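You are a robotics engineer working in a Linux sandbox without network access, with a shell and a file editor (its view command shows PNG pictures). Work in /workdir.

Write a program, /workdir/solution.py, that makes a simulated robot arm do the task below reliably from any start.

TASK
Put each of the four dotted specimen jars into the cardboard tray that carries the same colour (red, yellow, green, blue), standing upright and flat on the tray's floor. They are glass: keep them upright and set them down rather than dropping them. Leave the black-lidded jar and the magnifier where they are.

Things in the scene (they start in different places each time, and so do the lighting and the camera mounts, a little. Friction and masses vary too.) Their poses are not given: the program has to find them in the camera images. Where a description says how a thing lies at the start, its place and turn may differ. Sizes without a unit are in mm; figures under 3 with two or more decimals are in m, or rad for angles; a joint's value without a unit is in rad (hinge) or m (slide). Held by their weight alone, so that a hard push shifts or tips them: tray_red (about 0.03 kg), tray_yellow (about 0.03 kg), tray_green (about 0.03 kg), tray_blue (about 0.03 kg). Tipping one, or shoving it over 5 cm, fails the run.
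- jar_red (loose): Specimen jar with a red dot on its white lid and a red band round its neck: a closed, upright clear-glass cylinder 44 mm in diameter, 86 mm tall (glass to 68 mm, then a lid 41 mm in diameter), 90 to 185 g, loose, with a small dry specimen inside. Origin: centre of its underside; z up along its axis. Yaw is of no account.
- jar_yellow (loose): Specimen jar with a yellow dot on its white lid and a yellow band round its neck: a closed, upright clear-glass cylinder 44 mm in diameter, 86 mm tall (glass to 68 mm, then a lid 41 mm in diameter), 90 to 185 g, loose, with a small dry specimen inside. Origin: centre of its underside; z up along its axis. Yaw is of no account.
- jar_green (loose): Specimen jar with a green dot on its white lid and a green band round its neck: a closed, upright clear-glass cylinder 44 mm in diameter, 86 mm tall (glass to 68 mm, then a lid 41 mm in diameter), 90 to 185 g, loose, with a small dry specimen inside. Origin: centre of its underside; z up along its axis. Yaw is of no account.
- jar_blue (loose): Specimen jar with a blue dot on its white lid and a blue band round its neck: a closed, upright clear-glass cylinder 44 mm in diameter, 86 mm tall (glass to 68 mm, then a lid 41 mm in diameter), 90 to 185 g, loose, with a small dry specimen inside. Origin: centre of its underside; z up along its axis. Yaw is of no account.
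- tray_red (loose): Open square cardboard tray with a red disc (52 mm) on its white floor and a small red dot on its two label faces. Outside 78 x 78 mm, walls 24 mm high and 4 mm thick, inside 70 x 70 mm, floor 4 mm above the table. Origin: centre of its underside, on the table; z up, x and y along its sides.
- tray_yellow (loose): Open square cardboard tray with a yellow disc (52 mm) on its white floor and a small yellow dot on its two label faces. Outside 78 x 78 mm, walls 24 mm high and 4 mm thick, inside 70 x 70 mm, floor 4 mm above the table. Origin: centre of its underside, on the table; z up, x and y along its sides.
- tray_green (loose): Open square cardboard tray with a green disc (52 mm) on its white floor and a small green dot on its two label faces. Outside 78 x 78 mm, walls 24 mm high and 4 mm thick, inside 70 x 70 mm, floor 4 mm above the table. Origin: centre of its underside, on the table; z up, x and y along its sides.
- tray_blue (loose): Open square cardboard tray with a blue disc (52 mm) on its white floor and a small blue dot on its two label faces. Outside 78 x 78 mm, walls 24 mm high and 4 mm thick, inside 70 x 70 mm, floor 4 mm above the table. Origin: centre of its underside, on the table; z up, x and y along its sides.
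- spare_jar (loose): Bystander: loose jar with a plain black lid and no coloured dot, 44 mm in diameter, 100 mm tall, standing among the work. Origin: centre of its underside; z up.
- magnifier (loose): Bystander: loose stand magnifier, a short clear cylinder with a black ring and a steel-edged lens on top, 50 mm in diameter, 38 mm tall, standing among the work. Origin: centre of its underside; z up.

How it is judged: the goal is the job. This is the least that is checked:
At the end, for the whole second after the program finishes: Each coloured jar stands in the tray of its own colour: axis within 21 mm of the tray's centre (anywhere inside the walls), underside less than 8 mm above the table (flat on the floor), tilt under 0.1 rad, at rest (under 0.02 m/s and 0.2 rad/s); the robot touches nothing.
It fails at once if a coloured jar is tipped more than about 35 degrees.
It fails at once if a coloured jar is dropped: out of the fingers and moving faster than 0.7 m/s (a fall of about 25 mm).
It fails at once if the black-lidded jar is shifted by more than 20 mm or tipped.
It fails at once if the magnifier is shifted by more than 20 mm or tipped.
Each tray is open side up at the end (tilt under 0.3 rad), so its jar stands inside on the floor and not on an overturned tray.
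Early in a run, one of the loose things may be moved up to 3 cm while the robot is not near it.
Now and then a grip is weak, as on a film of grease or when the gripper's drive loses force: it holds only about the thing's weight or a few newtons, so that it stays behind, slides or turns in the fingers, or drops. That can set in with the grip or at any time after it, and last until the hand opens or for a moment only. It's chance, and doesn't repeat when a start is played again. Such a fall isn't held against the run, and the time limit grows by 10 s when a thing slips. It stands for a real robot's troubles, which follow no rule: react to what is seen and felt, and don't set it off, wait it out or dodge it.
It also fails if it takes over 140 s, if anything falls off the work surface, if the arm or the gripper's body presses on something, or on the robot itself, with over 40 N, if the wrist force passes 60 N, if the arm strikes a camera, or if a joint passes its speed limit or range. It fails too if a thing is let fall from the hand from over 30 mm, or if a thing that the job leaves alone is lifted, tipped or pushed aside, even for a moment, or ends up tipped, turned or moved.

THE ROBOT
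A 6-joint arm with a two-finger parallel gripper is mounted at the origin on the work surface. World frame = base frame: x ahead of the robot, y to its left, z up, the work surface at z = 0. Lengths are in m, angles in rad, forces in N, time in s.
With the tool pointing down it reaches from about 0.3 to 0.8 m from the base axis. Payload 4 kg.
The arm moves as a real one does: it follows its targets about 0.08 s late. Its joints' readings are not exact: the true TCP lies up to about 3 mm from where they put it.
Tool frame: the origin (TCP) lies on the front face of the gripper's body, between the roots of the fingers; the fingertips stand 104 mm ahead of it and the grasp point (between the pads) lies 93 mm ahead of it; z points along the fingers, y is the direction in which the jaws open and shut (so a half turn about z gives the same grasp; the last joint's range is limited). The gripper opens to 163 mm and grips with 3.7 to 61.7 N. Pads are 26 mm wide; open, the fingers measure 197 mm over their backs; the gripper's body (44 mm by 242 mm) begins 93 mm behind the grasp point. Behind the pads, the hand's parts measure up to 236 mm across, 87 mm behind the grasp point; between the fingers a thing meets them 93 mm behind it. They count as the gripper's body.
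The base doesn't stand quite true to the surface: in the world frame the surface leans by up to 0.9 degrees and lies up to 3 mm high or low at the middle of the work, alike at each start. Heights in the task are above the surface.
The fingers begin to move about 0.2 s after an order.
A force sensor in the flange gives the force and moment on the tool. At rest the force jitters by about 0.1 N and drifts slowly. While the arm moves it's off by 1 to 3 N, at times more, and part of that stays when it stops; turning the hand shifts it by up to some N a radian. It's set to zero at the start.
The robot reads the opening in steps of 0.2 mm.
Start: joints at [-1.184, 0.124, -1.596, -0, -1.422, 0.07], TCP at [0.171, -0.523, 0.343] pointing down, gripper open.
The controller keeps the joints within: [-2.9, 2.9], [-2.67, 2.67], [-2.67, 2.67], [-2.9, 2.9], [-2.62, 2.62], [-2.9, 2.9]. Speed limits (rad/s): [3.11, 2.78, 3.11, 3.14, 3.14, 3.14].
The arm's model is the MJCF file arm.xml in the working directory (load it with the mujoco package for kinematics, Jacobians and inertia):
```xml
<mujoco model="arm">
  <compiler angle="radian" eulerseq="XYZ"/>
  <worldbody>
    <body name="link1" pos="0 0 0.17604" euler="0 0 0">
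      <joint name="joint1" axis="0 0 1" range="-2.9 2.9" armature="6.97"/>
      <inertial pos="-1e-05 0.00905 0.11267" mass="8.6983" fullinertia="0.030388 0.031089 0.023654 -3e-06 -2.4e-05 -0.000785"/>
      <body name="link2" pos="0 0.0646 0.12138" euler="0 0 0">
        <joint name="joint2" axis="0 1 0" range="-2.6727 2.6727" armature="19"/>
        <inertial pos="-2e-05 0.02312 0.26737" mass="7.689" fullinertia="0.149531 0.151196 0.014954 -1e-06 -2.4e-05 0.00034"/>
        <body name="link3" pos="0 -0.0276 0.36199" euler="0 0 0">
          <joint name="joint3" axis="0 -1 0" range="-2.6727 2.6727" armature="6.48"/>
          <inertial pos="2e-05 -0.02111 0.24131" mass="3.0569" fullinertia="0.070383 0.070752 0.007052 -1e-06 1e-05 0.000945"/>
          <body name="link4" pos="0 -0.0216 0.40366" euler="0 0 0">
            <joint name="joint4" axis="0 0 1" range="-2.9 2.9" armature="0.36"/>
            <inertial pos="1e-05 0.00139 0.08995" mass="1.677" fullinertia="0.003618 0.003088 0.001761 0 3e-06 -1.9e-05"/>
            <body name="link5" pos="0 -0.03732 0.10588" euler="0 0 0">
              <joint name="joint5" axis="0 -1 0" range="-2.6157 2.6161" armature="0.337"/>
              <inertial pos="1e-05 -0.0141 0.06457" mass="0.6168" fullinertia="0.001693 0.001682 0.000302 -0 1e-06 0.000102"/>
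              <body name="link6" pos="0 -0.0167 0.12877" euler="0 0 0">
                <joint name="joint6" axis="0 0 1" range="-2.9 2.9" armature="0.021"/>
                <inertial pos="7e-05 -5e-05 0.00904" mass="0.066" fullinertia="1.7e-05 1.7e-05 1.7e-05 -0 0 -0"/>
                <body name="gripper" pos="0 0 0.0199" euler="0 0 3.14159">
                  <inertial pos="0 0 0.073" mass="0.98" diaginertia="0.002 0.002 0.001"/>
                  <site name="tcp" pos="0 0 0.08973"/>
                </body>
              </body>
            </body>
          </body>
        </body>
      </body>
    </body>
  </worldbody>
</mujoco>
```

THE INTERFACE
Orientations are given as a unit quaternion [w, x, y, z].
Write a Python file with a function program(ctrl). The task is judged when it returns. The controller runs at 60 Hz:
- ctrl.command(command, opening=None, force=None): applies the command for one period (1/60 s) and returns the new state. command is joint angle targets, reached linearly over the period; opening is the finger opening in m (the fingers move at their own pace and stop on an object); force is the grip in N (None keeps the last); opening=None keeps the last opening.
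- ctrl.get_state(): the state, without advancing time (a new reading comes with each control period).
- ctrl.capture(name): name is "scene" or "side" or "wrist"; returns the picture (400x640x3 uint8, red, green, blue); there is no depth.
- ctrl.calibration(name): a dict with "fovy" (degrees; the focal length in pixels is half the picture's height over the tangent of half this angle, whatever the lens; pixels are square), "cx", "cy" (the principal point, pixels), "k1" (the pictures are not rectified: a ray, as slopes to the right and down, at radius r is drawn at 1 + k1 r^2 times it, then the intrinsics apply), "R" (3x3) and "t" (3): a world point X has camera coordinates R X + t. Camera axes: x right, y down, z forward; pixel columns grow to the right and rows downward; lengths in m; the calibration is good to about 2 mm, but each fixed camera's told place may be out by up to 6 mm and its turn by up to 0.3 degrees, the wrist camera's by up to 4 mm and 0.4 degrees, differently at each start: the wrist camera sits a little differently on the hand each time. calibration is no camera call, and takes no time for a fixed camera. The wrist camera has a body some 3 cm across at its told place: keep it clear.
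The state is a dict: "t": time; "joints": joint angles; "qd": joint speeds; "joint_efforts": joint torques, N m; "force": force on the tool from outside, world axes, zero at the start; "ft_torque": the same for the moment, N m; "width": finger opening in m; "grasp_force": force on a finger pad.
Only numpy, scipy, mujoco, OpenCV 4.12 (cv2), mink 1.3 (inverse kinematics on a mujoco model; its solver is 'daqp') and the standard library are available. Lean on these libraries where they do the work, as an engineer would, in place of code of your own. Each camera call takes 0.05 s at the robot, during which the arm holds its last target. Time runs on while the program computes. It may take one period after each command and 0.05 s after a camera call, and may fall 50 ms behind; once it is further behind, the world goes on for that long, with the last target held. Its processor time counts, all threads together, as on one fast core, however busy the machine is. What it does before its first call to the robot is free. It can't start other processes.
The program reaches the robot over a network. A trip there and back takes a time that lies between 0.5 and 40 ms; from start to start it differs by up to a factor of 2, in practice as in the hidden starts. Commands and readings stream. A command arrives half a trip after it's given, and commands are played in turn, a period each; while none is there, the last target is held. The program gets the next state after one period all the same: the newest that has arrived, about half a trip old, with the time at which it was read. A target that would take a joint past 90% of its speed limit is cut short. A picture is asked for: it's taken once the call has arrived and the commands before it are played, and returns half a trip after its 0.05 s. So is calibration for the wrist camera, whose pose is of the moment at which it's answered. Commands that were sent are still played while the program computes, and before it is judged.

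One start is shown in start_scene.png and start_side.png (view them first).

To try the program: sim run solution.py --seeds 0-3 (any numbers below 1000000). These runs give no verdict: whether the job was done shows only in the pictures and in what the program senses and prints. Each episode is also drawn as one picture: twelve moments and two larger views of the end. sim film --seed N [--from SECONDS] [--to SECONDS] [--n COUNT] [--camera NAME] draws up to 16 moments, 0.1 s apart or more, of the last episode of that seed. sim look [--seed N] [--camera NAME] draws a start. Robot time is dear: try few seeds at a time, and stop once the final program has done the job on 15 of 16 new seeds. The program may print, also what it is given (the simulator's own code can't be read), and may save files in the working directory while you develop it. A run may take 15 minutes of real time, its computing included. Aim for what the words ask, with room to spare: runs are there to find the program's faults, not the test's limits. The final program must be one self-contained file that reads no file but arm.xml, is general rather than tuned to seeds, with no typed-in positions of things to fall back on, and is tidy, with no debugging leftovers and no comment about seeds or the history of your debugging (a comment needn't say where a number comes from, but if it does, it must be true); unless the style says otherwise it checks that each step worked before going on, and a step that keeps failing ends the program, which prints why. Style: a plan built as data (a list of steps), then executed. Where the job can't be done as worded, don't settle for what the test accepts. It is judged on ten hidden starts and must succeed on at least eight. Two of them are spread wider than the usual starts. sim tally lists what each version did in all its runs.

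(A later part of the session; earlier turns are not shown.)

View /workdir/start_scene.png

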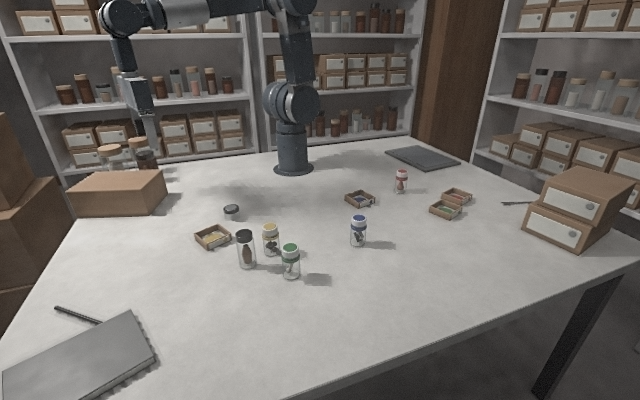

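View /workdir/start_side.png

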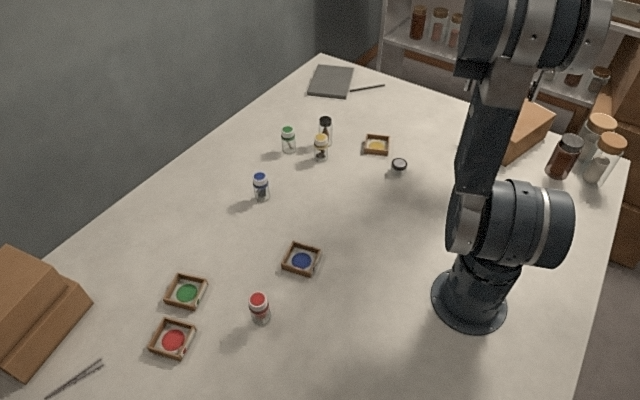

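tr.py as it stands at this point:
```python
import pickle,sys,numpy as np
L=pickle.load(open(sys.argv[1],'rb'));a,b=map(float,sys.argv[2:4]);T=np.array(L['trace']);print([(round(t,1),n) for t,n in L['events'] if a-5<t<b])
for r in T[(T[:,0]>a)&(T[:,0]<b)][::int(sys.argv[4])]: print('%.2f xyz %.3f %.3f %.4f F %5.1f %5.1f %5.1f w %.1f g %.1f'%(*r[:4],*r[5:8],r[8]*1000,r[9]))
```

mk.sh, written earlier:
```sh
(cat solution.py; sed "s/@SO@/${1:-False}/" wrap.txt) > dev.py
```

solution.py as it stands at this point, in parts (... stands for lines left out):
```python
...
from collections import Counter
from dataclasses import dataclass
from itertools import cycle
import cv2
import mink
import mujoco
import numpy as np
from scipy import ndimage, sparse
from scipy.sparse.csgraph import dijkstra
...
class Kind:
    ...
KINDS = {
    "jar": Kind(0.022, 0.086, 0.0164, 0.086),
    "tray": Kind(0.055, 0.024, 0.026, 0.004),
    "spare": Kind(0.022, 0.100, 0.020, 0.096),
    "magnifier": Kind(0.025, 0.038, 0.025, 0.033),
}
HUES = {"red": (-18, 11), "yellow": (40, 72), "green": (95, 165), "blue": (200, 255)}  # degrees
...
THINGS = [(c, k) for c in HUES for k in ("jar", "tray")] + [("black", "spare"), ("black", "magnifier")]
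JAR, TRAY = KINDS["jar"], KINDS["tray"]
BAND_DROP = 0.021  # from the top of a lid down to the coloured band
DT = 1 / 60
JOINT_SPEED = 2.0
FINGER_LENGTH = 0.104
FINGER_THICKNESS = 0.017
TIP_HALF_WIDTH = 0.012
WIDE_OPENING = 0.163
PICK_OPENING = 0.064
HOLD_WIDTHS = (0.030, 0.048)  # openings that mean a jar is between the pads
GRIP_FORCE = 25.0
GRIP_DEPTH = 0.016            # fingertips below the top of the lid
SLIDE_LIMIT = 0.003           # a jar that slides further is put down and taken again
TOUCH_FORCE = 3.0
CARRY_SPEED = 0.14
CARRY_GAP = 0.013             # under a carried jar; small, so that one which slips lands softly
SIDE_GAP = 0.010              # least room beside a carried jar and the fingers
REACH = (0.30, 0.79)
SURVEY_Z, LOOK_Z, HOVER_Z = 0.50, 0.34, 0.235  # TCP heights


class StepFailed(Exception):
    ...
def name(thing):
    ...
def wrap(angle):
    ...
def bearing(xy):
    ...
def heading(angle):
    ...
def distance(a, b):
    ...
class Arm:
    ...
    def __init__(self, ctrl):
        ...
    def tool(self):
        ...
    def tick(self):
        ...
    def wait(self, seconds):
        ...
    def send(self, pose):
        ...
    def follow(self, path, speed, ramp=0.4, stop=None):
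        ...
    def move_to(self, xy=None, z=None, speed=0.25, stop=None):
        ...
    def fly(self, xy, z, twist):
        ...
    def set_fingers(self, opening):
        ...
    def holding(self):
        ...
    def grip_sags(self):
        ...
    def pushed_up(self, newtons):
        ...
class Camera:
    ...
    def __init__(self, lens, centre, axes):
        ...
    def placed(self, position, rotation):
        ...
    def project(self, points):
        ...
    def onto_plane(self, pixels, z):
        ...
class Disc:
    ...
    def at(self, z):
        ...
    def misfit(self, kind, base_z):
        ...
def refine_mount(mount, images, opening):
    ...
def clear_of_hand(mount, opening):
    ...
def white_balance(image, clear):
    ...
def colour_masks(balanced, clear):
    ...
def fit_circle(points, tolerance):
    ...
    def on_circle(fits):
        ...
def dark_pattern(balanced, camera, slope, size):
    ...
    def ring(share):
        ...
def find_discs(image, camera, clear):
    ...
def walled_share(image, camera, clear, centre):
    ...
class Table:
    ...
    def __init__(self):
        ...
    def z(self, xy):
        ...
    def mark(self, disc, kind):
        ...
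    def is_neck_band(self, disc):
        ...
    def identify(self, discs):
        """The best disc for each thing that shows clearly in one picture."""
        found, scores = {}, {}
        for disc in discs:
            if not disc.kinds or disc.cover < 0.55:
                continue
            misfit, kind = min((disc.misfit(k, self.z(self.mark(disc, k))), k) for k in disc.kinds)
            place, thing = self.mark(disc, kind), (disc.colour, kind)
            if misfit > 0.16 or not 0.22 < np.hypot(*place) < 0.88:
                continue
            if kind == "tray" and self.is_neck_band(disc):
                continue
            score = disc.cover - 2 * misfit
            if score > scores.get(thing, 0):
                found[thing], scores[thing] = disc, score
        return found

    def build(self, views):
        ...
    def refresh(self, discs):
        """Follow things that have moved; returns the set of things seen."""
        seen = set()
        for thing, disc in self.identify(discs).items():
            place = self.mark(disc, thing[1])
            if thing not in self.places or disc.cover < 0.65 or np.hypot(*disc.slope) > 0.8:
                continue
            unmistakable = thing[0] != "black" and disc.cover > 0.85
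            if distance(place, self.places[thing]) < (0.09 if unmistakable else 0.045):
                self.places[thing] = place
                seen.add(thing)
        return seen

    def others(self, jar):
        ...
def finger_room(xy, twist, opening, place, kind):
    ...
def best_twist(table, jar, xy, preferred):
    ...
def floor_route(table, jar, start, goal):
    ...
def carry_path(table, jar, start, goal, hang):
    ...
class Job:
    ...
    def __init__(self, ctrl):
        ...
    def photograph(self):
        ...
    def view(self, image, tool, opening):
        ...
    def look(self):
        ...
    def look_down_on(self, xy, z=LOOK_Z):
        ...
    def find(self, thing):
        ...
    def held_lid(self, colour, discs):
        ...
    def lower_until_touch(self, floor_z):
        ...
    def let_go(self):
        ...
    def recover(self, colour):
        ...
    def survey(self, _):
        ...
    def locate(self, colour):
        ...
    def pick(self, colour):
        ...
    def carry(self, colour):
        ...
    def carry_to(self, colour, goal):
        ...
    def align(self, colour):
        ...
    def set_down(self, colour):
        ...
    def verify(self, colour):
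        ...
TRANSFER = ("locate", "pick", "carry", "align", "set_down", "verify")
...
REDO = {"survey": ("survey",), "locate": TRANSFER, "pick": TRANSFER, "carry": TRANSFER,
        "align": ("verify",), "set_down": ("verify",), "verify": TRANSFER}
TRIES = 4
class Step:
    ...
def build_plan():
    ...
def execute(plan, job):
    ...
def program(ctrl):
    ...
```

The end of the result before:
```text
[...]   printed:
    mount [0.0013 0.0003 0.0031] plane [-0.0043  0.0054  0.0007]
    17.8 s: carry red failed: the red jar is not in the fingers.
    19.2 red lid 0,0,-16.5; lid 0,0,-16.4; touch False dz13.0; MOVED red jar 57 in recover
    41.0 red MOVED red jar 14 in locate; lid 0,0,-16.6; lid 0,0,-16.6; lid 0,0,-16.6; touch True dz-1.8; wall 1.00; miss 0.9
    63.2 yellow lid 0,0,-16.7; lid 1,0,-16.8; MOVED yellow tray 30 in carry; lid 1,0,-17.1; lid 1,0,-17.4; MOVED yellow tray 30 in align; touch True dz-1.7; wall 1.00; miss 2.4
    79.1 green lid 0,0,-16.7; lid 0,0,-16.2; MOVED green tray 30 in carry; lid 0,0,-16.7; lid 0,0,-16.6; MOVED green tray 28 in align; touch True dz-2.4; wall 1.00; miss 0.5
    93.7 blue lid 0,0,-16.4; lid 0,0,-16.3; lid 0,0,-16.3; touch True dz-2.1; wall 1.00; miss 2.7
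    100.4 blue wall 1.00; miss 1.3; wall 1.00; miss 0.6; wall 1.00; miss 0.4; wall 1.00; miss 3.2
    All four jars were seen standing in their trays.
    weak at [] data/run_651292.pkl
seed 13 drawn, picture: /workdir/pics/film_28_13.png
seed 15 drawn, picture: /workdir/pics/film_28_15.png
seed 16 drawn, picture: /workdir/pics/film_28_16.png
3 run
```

```bash
cd /workdir; python - <<'E'
import pickle,numpy as np,subprocess
L=pickle.load(open('data/run_651292.pkl','rb'));T=np.array(L['trace']);t=T[np.linalg.norm(T[:,5:8],axis=1).argmax(),0]
subprocess.run(f'python tr.py data/run_651292.pkl {t-.7} {t+.7} 3',shell=True)
print([(round(r[0],1),round(r[7])) for r in T[T[:,7]>6][::10]])
E
```

```text
[(13.2, 'pick red'), (16.9, 'carry red'), (17.8, 'recover red')]
17.02 xyz 0.298 -0.351 0.1845 F   0.8   0.1  -1.9 w 40.5 g 25.0
17.07 xyz 0.298 -0.348 0.1845 F   0.9   0.0  -1.9 w 40.5 g 25.0
17.12 xyz 0.299 -0.344 0.1845 F   0.3  -0.9  -2.0 w 40.5 g 25.0
17.17 xyz 0.299 -0.339 0.1845 F   1.0  -1.1  -1.6 w 40.5 g 25.0
17.22 xyz 0.300 -0.332 0.1846 F   0.8  -0.7  -1.3 w 40.5 g 25.0
17.27 xyz 0.300 -0.325 0.1846 F   0.9  -1.3  -2.3 w 40.5 g 25.0
17.32 xyz 0.300 -0.318 0.1846 F   1.5  -0.4  -1.3 w 40.5 g 25.0
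17.37 xyz 0.300 -0.311 0.1847 F   1.8   0.7  -0.7 w 40.5 g 25.0
17.42 xyz 0.300 -0.304 0.1847 F   1.4   0.3  -1.6 w 40.5 g 25.0
17.47 xyz 0.300 -0.298 0.1848 F   0.9   1.2  -0.2 w 41.8 g 0.0
17.52 xyz 0.300 -0.295 0.1848 F   1.5   0.2   0.1 w 45.1 g 0.0
17.57 xyz 0.300 -0.295 0.1848 F   2.0   1.3   0.0 w 46.4 g 0.0
17.62 xyz 0.300 -0.295 0.1848 F   0.3   0.3   0.0 w 45.3 g 0.4
17.67 xyz 0.300 -0.295 0.1848 F   2.2   1.3   4.7 w 39.0 g 11.2
17.72 xyz 0.300 -0.295 0.1848 F  -0.2   7.0  45.8 w 30.7 g 25.3
17.83 xyz 0.300 -0.295 0.1848 F   7.8   6.7  28.8 w 8.5 g 14.3
17.88 xyz 0.300 -0.295 0.1848 F  -3.0  -4.8  32.5 w 3.2 g 16.4
17.93 xyz 0.300 -0.295 0.1848 F  -5.8  -4.7  30.2 w 1.2 g 14.9
17.98 xyz 0.300 -0.295 0.1848 F  -4.1  -4.0  29.9 w 0.6 g 15.2
18.03 xyz 0.300 -0.295 0.1848 F  -4.3  -4.3  30.1 w 0.5 g 15.0
18.08 xyz 0.300 -0.295 0.1848 F  -4.0  -4.4  28.7 w 0.8 g 14.4
18.13 xyz 0.300 -0.295 0.1848 F   2.2  -1.3  23.2 w 5.7 g 11.5
18.18 xyz 0.300 -0.295 0.1848 F   4.1   2.6  21.5 w 13.9 g 10.6
18.23 xyz 0.300 -0.295 0.1848 F   3.6   3.4  24.0 w 23.3 g 11.4
18.28 xyz 0.300 -0.295 0.1848 F  -0.3   2.0  27.4 w 32.9 g 13.5
18.33 xyz 0.300 -0.295 0.1848 F  -0.5   1.8  24.6 w 42.7 g 12.1
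18.38 xyz 0.300 -0.295 0.1848 F  -0.2   1.0  17.4 w 52.7 g 8.5
[(np.float64(17.7), 21), (np.float64(17.9), 32), (np.float64(18.1), 29), (np.float64(18.2), 26), (np.float64(18.4), 14), (np.float64(18.6), 15), (np.float64(18.8), 15), (np.float64(38.2), 6), (np.float64(38.3), 7), (np.float64(38.5), 7), (np.float64(60.8), 8), (np.float64(61.0), 8), (np.float64(76.6), 6), (np.float64(76.7), 6), (np.float64(76.9), 6), (np.float64(91.2), 9), (np.float64(91.4), 9)]
```

```bash
cd /workdir; python - <<'E'
s=open('solution.py').read()
def rep(a,b):
    global s
    assert a in s,a
    s=s.replace(a,b)
rep("GRIP_DEPTH = 0.016 ","GRIP_DEPTH = 0.014 ")
rep("GRIP_FORCE = 25.0","GRIP_FORCE = 20.0")
rep("CARRY_GAP = 0.013             # under a carried jar; small, so that one which slips lands softly","CARRY_GAP = 0.016             # under a carried jar: one that slips out lands just clear of the fingers")
rep("disc.cover < 0.55:","disc.cover < 0.65:")
rep("thing not in self.places or disc.cover < 0.65 or","thing not in self.places or")
open('solution.py','w').write(s)
E
sed -n '/^class Job/,$p' solution.py; sim run solution.py --seeds 100-107 | sed 's/(forces smoothed.*limit)//'
```

```text
class Job:
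    """The steps of the plan. Each one checks its result and raises StepFailed if it is wrong."""

    def __init__(self, ctrl):
        self.ctrl = ctrl
        self.arm = Arm(ctrl)
        self.table = Table()
        self.hang = None  # from the TCP down to the underside of the held jar
        self.pick_twists = {colour: cycle((0.0, 0.8, -0.8)) for colour in HUES}  # a new view for each try
        self.arm.wait(0.15)
        lens = ctrl.calibration("wrist")
        position, rotation = self.arm.tool()
        axes = np.array(lens["R"]).T
        self.mount = Camera(lens, rotation.T @ (-axes @ lens["t"] - position), rotation.T @ axes)

    def photograph(self):
        self.arm.wait(0.2)
        image = self.ctrl.capture("wrist")
        self.arm.tick()
        return image, self.arm.tool(), self.arm.state["width"]

    def view(self, image, tool, opening):
        return image, self.mount.placed(*tool), clear_of_hand(self.mount, opening)

    def look(self):
        return find_discs(*self.view(*self.photograph()))

    def look_down_on(self, xy, z=LOOK_Z):
        """Bring the camera over a place and refresh the map; returns the things seen."""
        self.arm.fly(xy - heading(bearing(xy)) * 0.05, z, 0.0)
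        return self.table.refresh(self.look())

    def find(self, thing):
        """Look for a thing from above; failing that, from higher up and from beside its glare."""
        place = self.table.places[thing]
        aside = 0.12 * heading(bearing(place) + np.pi / 2)
        for xy, z in ((place, LOOK_Z), (place + aside, SURVEY_Z), (place - aside, SURVEY_Z)):
            if thing in self.look_down_on(xy, z):
                return
        raise StepFailed(f"the {name(thing)} is not to be seen standing upright")

    def held_lid(self, colour, discs):
        """World position of the top of the lid between the fingers; notes if the jar hangs lower."""
        tips = self.arm.tool()[0] - [0, 0, FINGER_LENGTH]
        for disc in sorted(discs, key=lambda d: -d.cover):
            z = disc.eye[2] - JAR.mark_radius / disc.size
            if (self.arm.holding() and disc.colour == colour and disc.cover > 0.4
                    and distance(disc.at(z), tips) < 0.012 and -0.005 < z - tips[2] < 0.03):
                self.hang = max(self.hang, self.arm.pose[2] - z + JAR.height)
                return np.r_[disc.at(z), z]
        raise StepFailed(f"the {colour} jar is not in the fingers")

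    def lower_until_touch(self, floor_z):
        """Lower the held jar until it stands; returns whether a touch was felt."""
        arm = self.arm
        touching = arm.pushed_up(TOUCH_FORCE)
        for gap, speed in ((0.005, 0.035), (-0.008, 0.007)):
            z = floor_z + self.hang + gap
            while arm.holding() and arm.pose[2] > z + 1e-4:
                if not arm.move_to(z=z, speed=speed, stop=lambda: touching() or not arm.holding()):
                    arm.wait(0.15)  # the force is only to be trusted at rest
                    if touching():
                        return True
        return False

    def let_go(self):
        self.arm.set_fingers(PICK_OPENING)
        self.hang = None
        self.arm.move_to(z=max(HOVER_Z, self.arm.pose[2]))

    def recover(self, colour):
        """After a failed step: put down whatever is still held, and back away."""
        if self.hang is not None:
            self.table.places[colour, "jar"] = self.arm.pose[:2].copy()
            over_tray = distance(self.arm.pose, self.table.places[colour, "tray"]) < TRAY.radius
            self.lower_until_touch(self.table.z(self.arm.pose) + over_tray * TRAY.mark_height)
            self.let_go()

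    def survey(self, _):
        shots = []
        arc = [(0.59, angle) for angle in np.linspace(-0.9, 0.9, 7)]
        zigzag = list(zip([0.45, 0.67] * 4, np.linspace(1.05, -1.05, 8)))
        for sweep in (arc, zigzag):
            for radius, angle in sweep:
                self.arm.fly(radius * heading(angle), SURVEY_Z, 0.0)
                shots.append(self.photograph())
            self.mount = refine_mount(self.mount, [shot[0] for shot in shots], self.arm.state["width"])
            self.table.build([find_discs(*self.view(*shot)) for shot in shots])
            missing = [name(thing) for thing in THINGS if thing not in self.table.places]
            if not missing:
                return
        raise StepFailed("not found: " + ", ".join(missing))

    def locate(self, colour):
        """Take a fresh look at the tray, the way from it to the jar, and the jar."""
        places = self.table.places
        self.arm.opening = WIDE_OPENING
        self.look_down_on(places[colour, "tray"])
        if distance(places[colour, "tray"], places[colour, "jar"]) > 0.45:
            route = floor_route(self.table, (colour, "jar"), places[colour, "jar"], places[colour, "tray"])
            self.look_down_on(route[len(route) // 2] * 1.1, SURVEY_Z)
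        self.find((colour, "jar"))

    def pick(self, colour):
        arm, table, jar = self.arm, self.table, (colour, "jar")
        arm.opening = PICK_OPENING
        preferred = next(self.pick_twists[colour])
        for _ in range(3):
            aim = table.places[jar]
            arm.fly(aim, HOVER_Z + table.z(aim), best_twist(table, jar, aim, preferred))
            spots = [table.mark(d, "jar") for d in self.look()
                     if d.colour == colour and d.cover > 0.6 and d.misfit("jar", table.z(aim)) < 0.1]
            spots = [spot for spot in spots if distance(spot, aim) < 0.045]
            if not spots:
                raise StepFailed(f"the {colour} jar is not under the hand")
            table.places[jar] = place = min(spots, key=lambda spot: distance(spot, aim))
            if distance(place, aim) < 0.005:
                break
        else:
            raise StepFailed(f"the hand cannot be brought over the {colour} jar")
        if abs(arm.state["width"] - PICK_OPENING) > 0.003:
            arm.set_fingers(PICK_OPENING)
        hang = FINGER_LENGTH + JAR.height - GRIP_DEPTH
        if not arm.move_to(place, table.z(place) + hang, speed=0.09, stop=arm.pushed_up(8.0)):
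            raise StepFailed("the fingers met something on the way down")
        self.hang = hang
        arm.set_fingers(0.0)
        gripped = self.held_lid(colour, self.look()) - arm.tool()[0]
        arm.move_to(z=arm.pose[2] + CARRY_GAP, speed=0.06)
        lifted = self.held_lid(colour, self.look()) - arm.tool()[0]
        if np.linalg.norm(lifted - gripped) > SLIDE_LIMIT:
            raise StepFailed(f"the {colour} jar slid in the fingers")

    def carry(self, colour):
        self.carry_to(colour, self.table.places[colour, "tray"])

    def carry_to(self, colour, goal):
        """Follow a planned path; whenever the grip sags, brake and see whether the jar has slid."""
        arm, table = self.arm, self.table
        for _ in range(8):
            path = carry_path(table, (colour, "jar"), arm.pose, goal, self.hang)
            sagging = arm.grip_sags()
            high_enough = path[0, 2] < arm.pose[2] + 0.002 or arm.move_to(z=path[0, 2], speed=0.1, stop=sagging)
            if high_enough and arm.follow(np.vstack([arm.pose, path[1:]]), CARRY_SPEED, stop=sagging):
                return
            hang = self.hang
            self.held_lid(colour, self.look())
            over_bare_table = arm.pose[2] - hang - table.z(arm.pose) < CARRY_GAP + TRAY.height / 2
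            if self.hang - hang > SLIDE_LIMIT and over_bare_table:
                break
        raise StepFailed(f"the {colour} jar is slipping")

    def align(self, colour):
        """Centre the jar on the part of the tray's disc that shows beside it."""
        arm, table, tray = self.arm, self.table, (colour, "tray")
        # If the tray has moved out of sight behind the jar, these directions uncover it.
        search = list(bearing(arm.pose) + arm.pose[3] + np.pi + np.array([0, 1.2, -1.2]))
        for _ in range(6):
            discs = self.look()
            lid = self.held_lid(colour, discs)
            spots = [table.mark(d, "tray") for d in sorted(discs, key=lambda d: -d.cover)
                     if d.colour == colour and d.misfit("tray", table.z(lid)) < 0.12
                     and distance(d.at(lid[2] - BAND_DROP), lid) > 0.012
                     and distance(table.mark(d, "tray"), table.places[tray]) < 0.045]
            if spots:
                table.places[tray] = spots[0]
                if distance(spots[0], arm.pose) < 0.005:
                    return
                self.carry(colour)
            elif search:
                self.carry_to(colour, table.places[tray] + 0.03 * heading(search.pop(0)))
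        self.carry(colour)
        raise StepFailed(f"the {colour} tray is not to be seen under the jar")

    def set_down(self, colour):
        arm = self.arm
        start_z, floor_z = arm.pose[2], self.table.z(arm.pose) + TRAY.mark_height
        for _ in range(2):
            self.lower_until_touch(floor_z)
            if not arm.holding():
                raise StepFailed(f"the {colour} jar slipped out over its tray")
            if arm.pose[2] - self.hang < floor_z + 0.012:
                self.table.places[colour, "jar"] = arm.pose[:2].copy()
                self.let_go()
                return
            arm.move_to(z=start_z, speed=0.06)
            self.align(colour)
        raise StepFailed(f"the {colour} jar met something above the tray's floor")

    def verify(self, colour):
        """See that the jar stands near the middle of its tray, with the walls all round it."""
        self.find((colour, "jar"))
        place = self.table.places[colour, "jar"]
        miss = distance(place, self.table.places[colour, "tray"])
        if miss > 0.011:
            raise StepFailed(f"the {colour} jar stands {miss * 1000:.0f} mm from the middle of its tray")
        if walled_share(*self.view(*self.photograph()), np.r_[place, self.table.z(place) + TRAY.height]) < 0.7:
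            raise StepFailed(f"there are no tray walls round the {colour} jar")


# ---------------------------------------------------------------- plan

TRANSFER = ("locate", "pick", "carry", "align", "set_down", "verify")
# What takes the place of the rest of a transfer when one of its steps fails. A jar left
# over its tray may already stand in it, so that is checked first.
REDO = {"survey": ("survey",), "locate": TRANSFER, "pick": TRANSFER, "carry": TRANSFER,
        "align": ("verify",), "set_down": ("verify",), "verify": TRANSFER}
TRIES = 4


@dataclass(frozen=True)
class Step:
    action: str  # a method of Job
    subject: str


def build_plan():
    return ([Step("survey", "table")]
            + [Step(action, colour) for colour in HUES for action in TRANSFER]
            + [Step("verify", colour) for colour in HUES])


def execute(plan, job):
    queue, failures = list(plan), Counter()
    while queue:
        step = queue.pop(0)
        try:
            getattr(job, step.action)(step.subject)
        except StepFailed as why:
            print(f"{job.arm.state['t']:.1f} s: {step.action} {step.subject} failed: {why}.")
            job.recover(step.subject)
            failures[step] += 1
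            if failures[step] >= TRIES:
                print(f"Stopping: {step.action} {step.subject} failed {TRIES} times; {why}.")
                return
            while queue and queue[0].subject == step.subject:
                queue.pop(0)
            queue = [Step(action, step.subject) for action in REDO[step.action]] + queue
    print("All four jars were seen standing in their trays.")


def program(ctrl):
    execute(build_plan(), Job(ctrl))
seed 100: ran (83.18 s, 0.18 s of it while the program computed)
  peaks : {'wrist_N': 9.74, 'joint_speed': 0.46}
  printed:
    All four jars were seen standing in their trays.
seed 101: ran (71.15 s, 0.22 s of it while the program computed)
  peaks : {'wrist_N': 11.24, 'joint_speed': 0.54}
  printed:
    All four jars were seen standing in their trays.
seed 102: ran (86.51 s, 0.19 s of it while the program computed)
  peaks : {'wrist_N': 24.49, 'joint_speed': 0.43}
  printed:
    All four jars were seen standing in their trays.
seed 103: ran (84.98 s, 0.18 s of it while the program computed)
  peaks : {'wrist_N': 6.98, 'joint_speed': 0.47}
  printed:
    All four jars were seen standing in their trays.
seed 104: ran (75.52 s, 0.22 s of it while the program computed)
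  peaks : {'wrist_N': 13.2, 'joint_speed': 0.44}
  printed:
    All four jars were seen standing in their trays.
seed 105: ran (80.12 s, 0.2 s of it while the program computed)
  peaks : {'wrist_N': 14.52, 'joint_speed': 0.51}
  printed:
    All four jars were seen standing in their trays.
seed 106: ran (86.54 s, 0.18 s of it while the program computed)
  peaks : {'wrist_N': 15.91, 'joint_speed': 0.47}
  printed:
    14.6 s: pick red failed: the red jar slid in the fingers.
    All four jars were seen standing in their trays.
seed 107: ran (82.79 s, 0.2 s of it while the program computed)
  peaks : {'wrist_N': 10.12, 'joint_speed': 0.46}
  printed:
    All four jars were seen standing in their trays.
seed 100 drawn, picture: /workdir/pics/film_36_100.png
seed 101 drawn, picture: /workdir/pics/film_36_101.png
seed 102 drawn, picture: /workdir/pics/film_36_102.png
seed 103 drawn, picture: /workdir/pics/film_36_103.png
seed 104 drawn, picture: /workdir/pics/film_36_104.png
seed 105 drawn, picture: /workdir/pics/film_36_105.png
seed 106 drawn, picture: /workdir/pics/film_36_106.png
seed 107 drawn, picture: /workdir/pics/film_36_107.png
8 run
```

```bash
cd /workdir; sim run solution.py --seeds 108-115 | sed 's/(forces smoothed.*limit)//' | grep -v -e drawn -e printed; python - <<'E'
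import cv2,glob,numpy as np
for out,seeds in (('m.png',range(100,108)),('m2.png',range(108,116))):
    I=[]
    for s in seeds:
        a=cv2.imread(glob.glob(f'pics/film_*_{s}.png')[0]); e=a[675:,600:]
        v=np.hstack([cv2.resize(np.vstack([a[:225,:300],a[450:675,900:]]),(300,450)),cv2.resize(e,(600,450))]);cv2.putText(v,str(s),(400,30),0,.8,(255,255,255),2);I.append(v)
    cv2.imwrite(out,np.vstack([np.hstack(I[i:i+2]) for i in range(0,8,2)]))
E
```

View /workdir/m.png

View /workdir/m2.png

```text
seed 108: ran (75.17 s, 0.18 s of it while the program computed)
  peaks : {'wrist_N': 9.74, 'joint_speed': 0.53}
    All four jars were seen standing in their trays.
seed 109: ran (85.28 s, 0.17 s of it while the program computed)
  peaks : {'wrist_N': 13.88, 'joint_speed': 0.49}
    All four jars were seen standing in their trays.
seed 110: ran (87.53 s, 0.14 s of it while the program computed)
  peaks : {'wrist_N': 12.9, 'joint_speed': 0.35}
    All four jars were seen standing in their trays.
seed 111: ran (85.71 s, 0.23 s of it while the program computed)
  peaks : {'wrist_N': 9.61, 'joint_speed': 0.34}
    All four jars were seen standing in their trays.
seed 112: ran (89.08 s, 0.18 s of it while the program computed)
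  peaks : {'wrist_N': 7.04, 'joint_speed': 0.4}
    All four jars were seen standing in their trays.
seed 113: ran (77.42 s, 0.17 s of it while the program computed)
  peaks : {'wrist_N': 14.13, 'joint_speed': 0.58}
    All four jars were seen standing in their trays.
seed 114: ran (82.09 s, 0.18 s of it while the program computed)
  peaks : {'wrist_N': 11.58, 'joint_speed': 0.5}
    All four jars were seen standing in their trays.
seed 115: ran (76.97 s, 0.17 s of it while the program computed)
  peaks : {'wrist_N': 10.75, 'joint_speed': 0.5}
    All four jars were seen standing in their trays.
8 run
```

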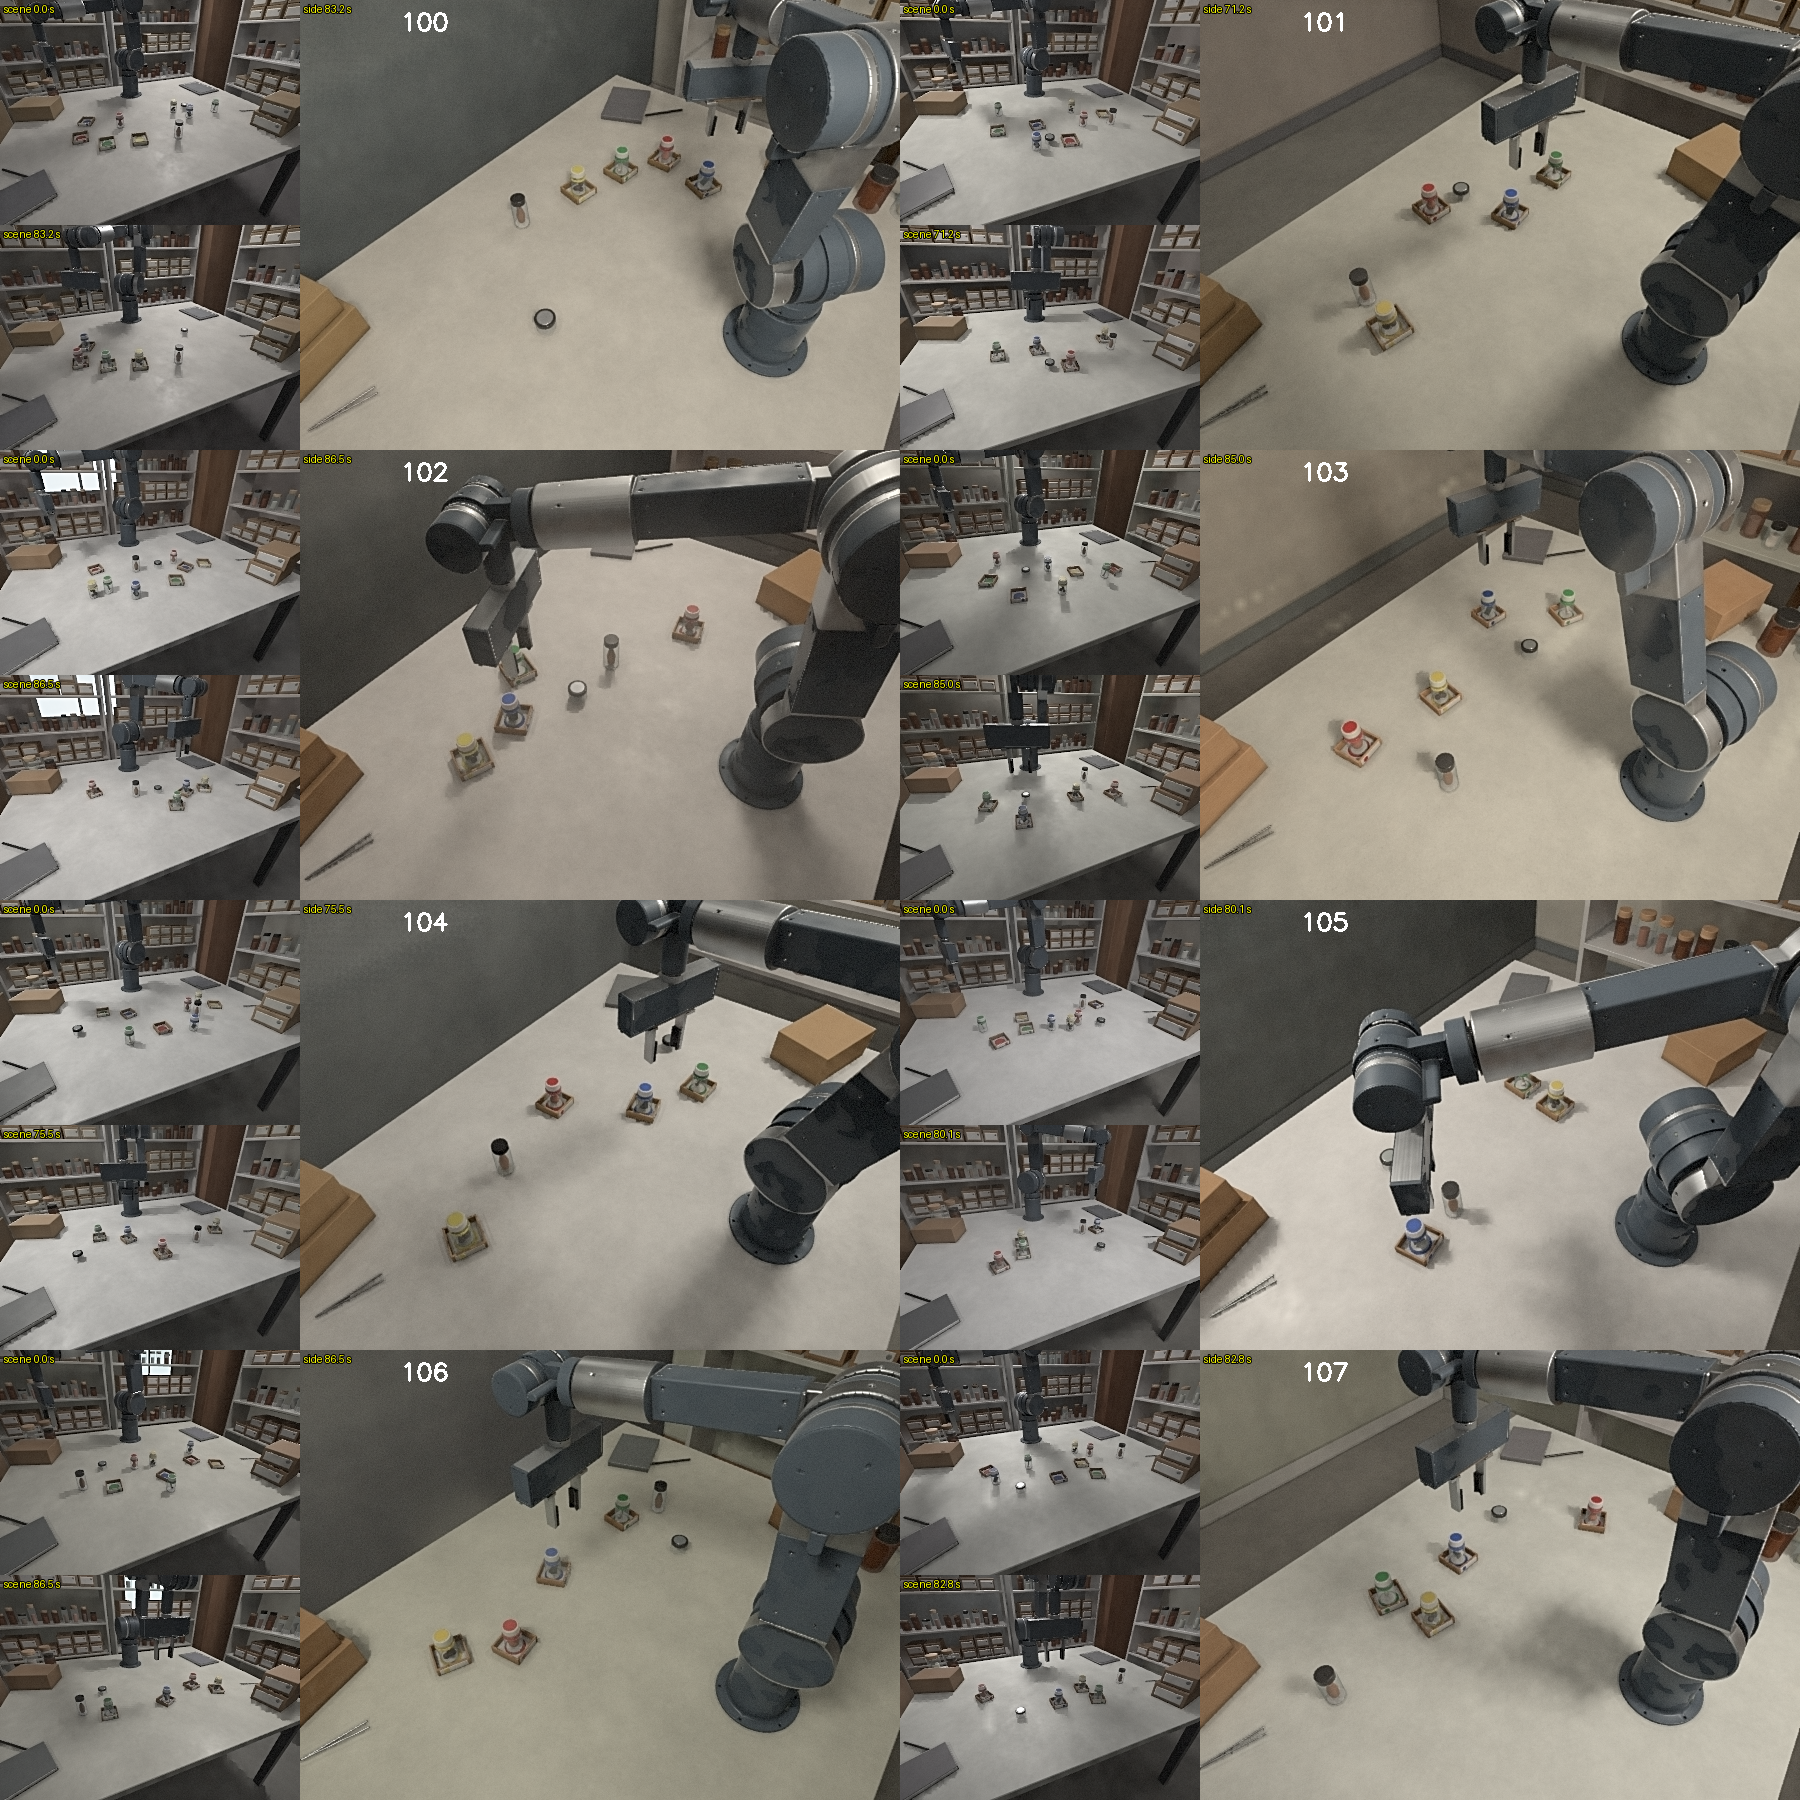

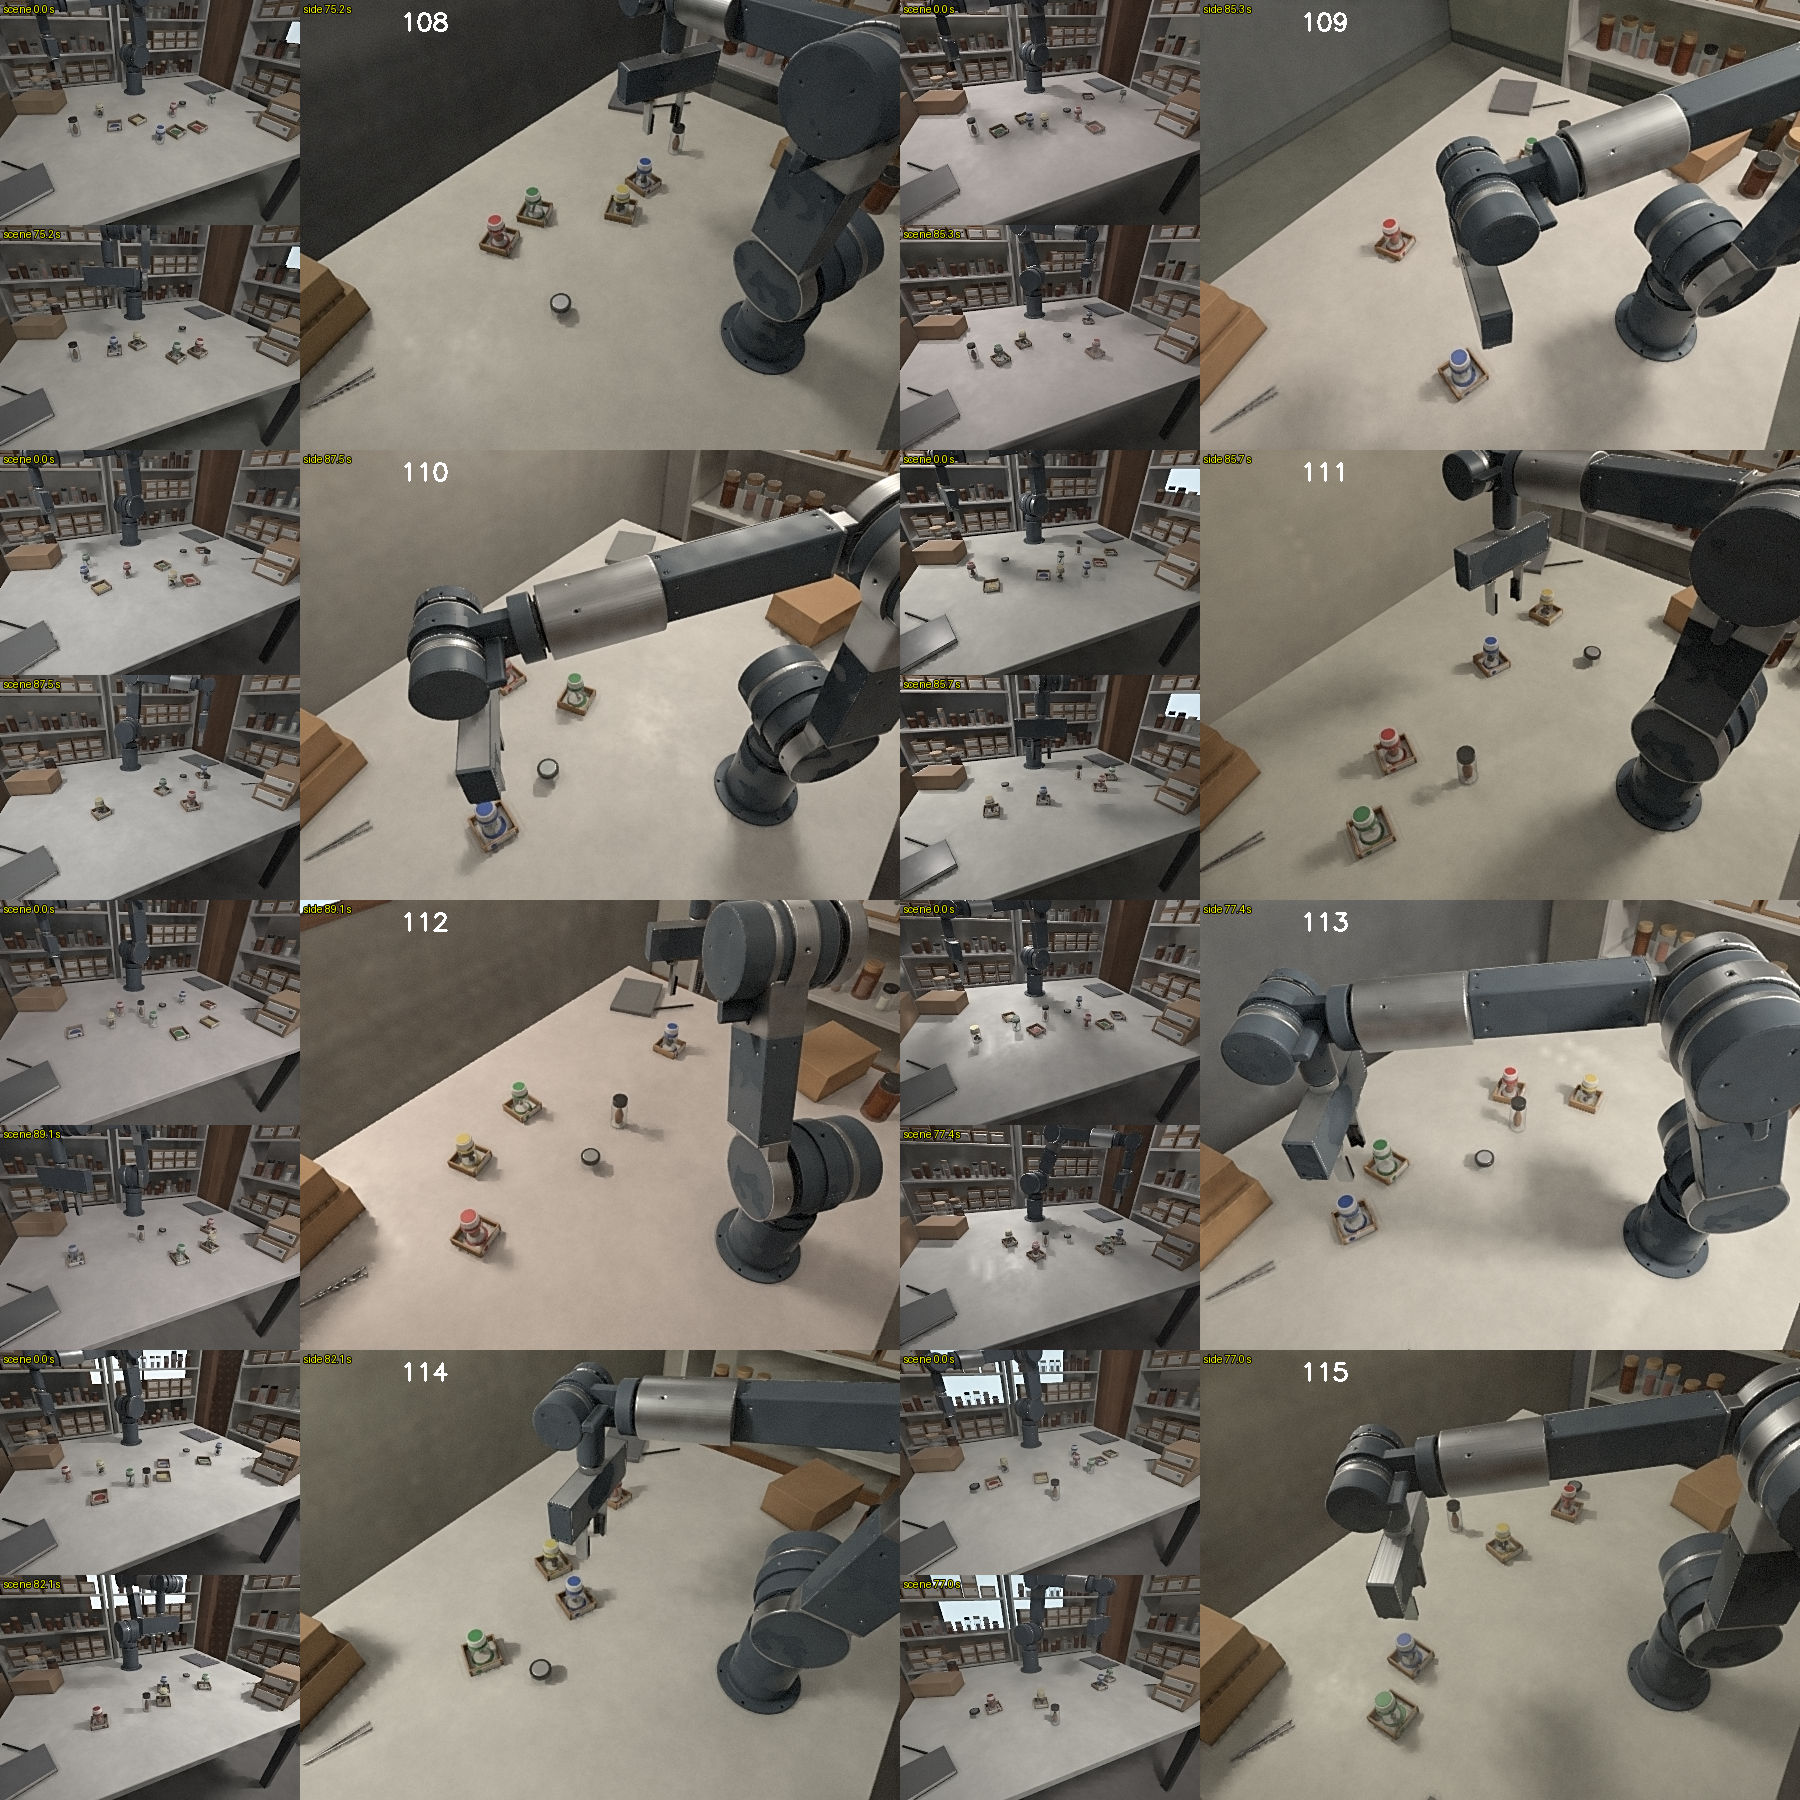

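```bash
cd /workdir; mkdir -p scratch; mv data dev.py inj.py injtail.txt off?.py plot.py probe.py shots.py tr.py wrap.txt mk.sh m.png m2.png scratch/; rm -rf __pycache__; grep -nE 'seed|pickle|open\(|^import|^from' solution.py; sim tally; ls
```

```text
7:from collections import Counter
8:from dataclasses import dataclass
9:from itertools import cycle
11:import cv2
12:import mink
13:import mujoco
14:import numpy as np
15:from scipy import ndimage, sparse
16:from scipy.sparse.csgraph import dijkstra
version 1, probe.py: 1 runs, on seeds 1; peak wrist force 2 N, highest fall 0 mm, largest shift of a thing to be left alone 0 mm
version 2, dev.py: 6 runs, on seeds 2-7; peak wrist force 2 N, highest fall 0 mm, largest shift of a thing to be left alone 0 mm
version 3, dev.py: 4 runs, on seeds 0,2-4; peak wrist force 2 N, highest fall 0 mm, largest shift of a thing to be left alone 0 mm
version 4, dev.py: 2 runs, on seeds 0-1; peak wrist force 18 N, highest fall 0 mm, largest shift of a thing to be left alone 0 mm
version 5, dev.py: 6 runs, on seeds 2-7; peak wrist force 17 N, highest fall 0 mm, largest shift of a thing to be left alone 0 mm
version 6, inj.py: 3 runs, on seeds 10-12; peak wrist force 17 N, highest fall 8 mm, largest shift of a thing to be left alone 0 mm
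version 7, inj.py: 3 runs, on seeds 12-14; peak wrist force 13 N, highest fall 16 mm, largest shift of a thing to be left alone 0 mm
version 8, inj.py: 3 runs, on seeds 13,15-16; peak wrist force 36 N, highest fall 6 mm, largest shift of a thing to be left alone 0 mm
version 9, solution.py as it stands: 16 runs, on seeds 100-115; peak wrist force 24 N, highest fall 0 mm, largest shift of a thing to be left alone 0 mm
arm.xml
pics
scratch
solution.py
start_scene.png
start_side.png
```

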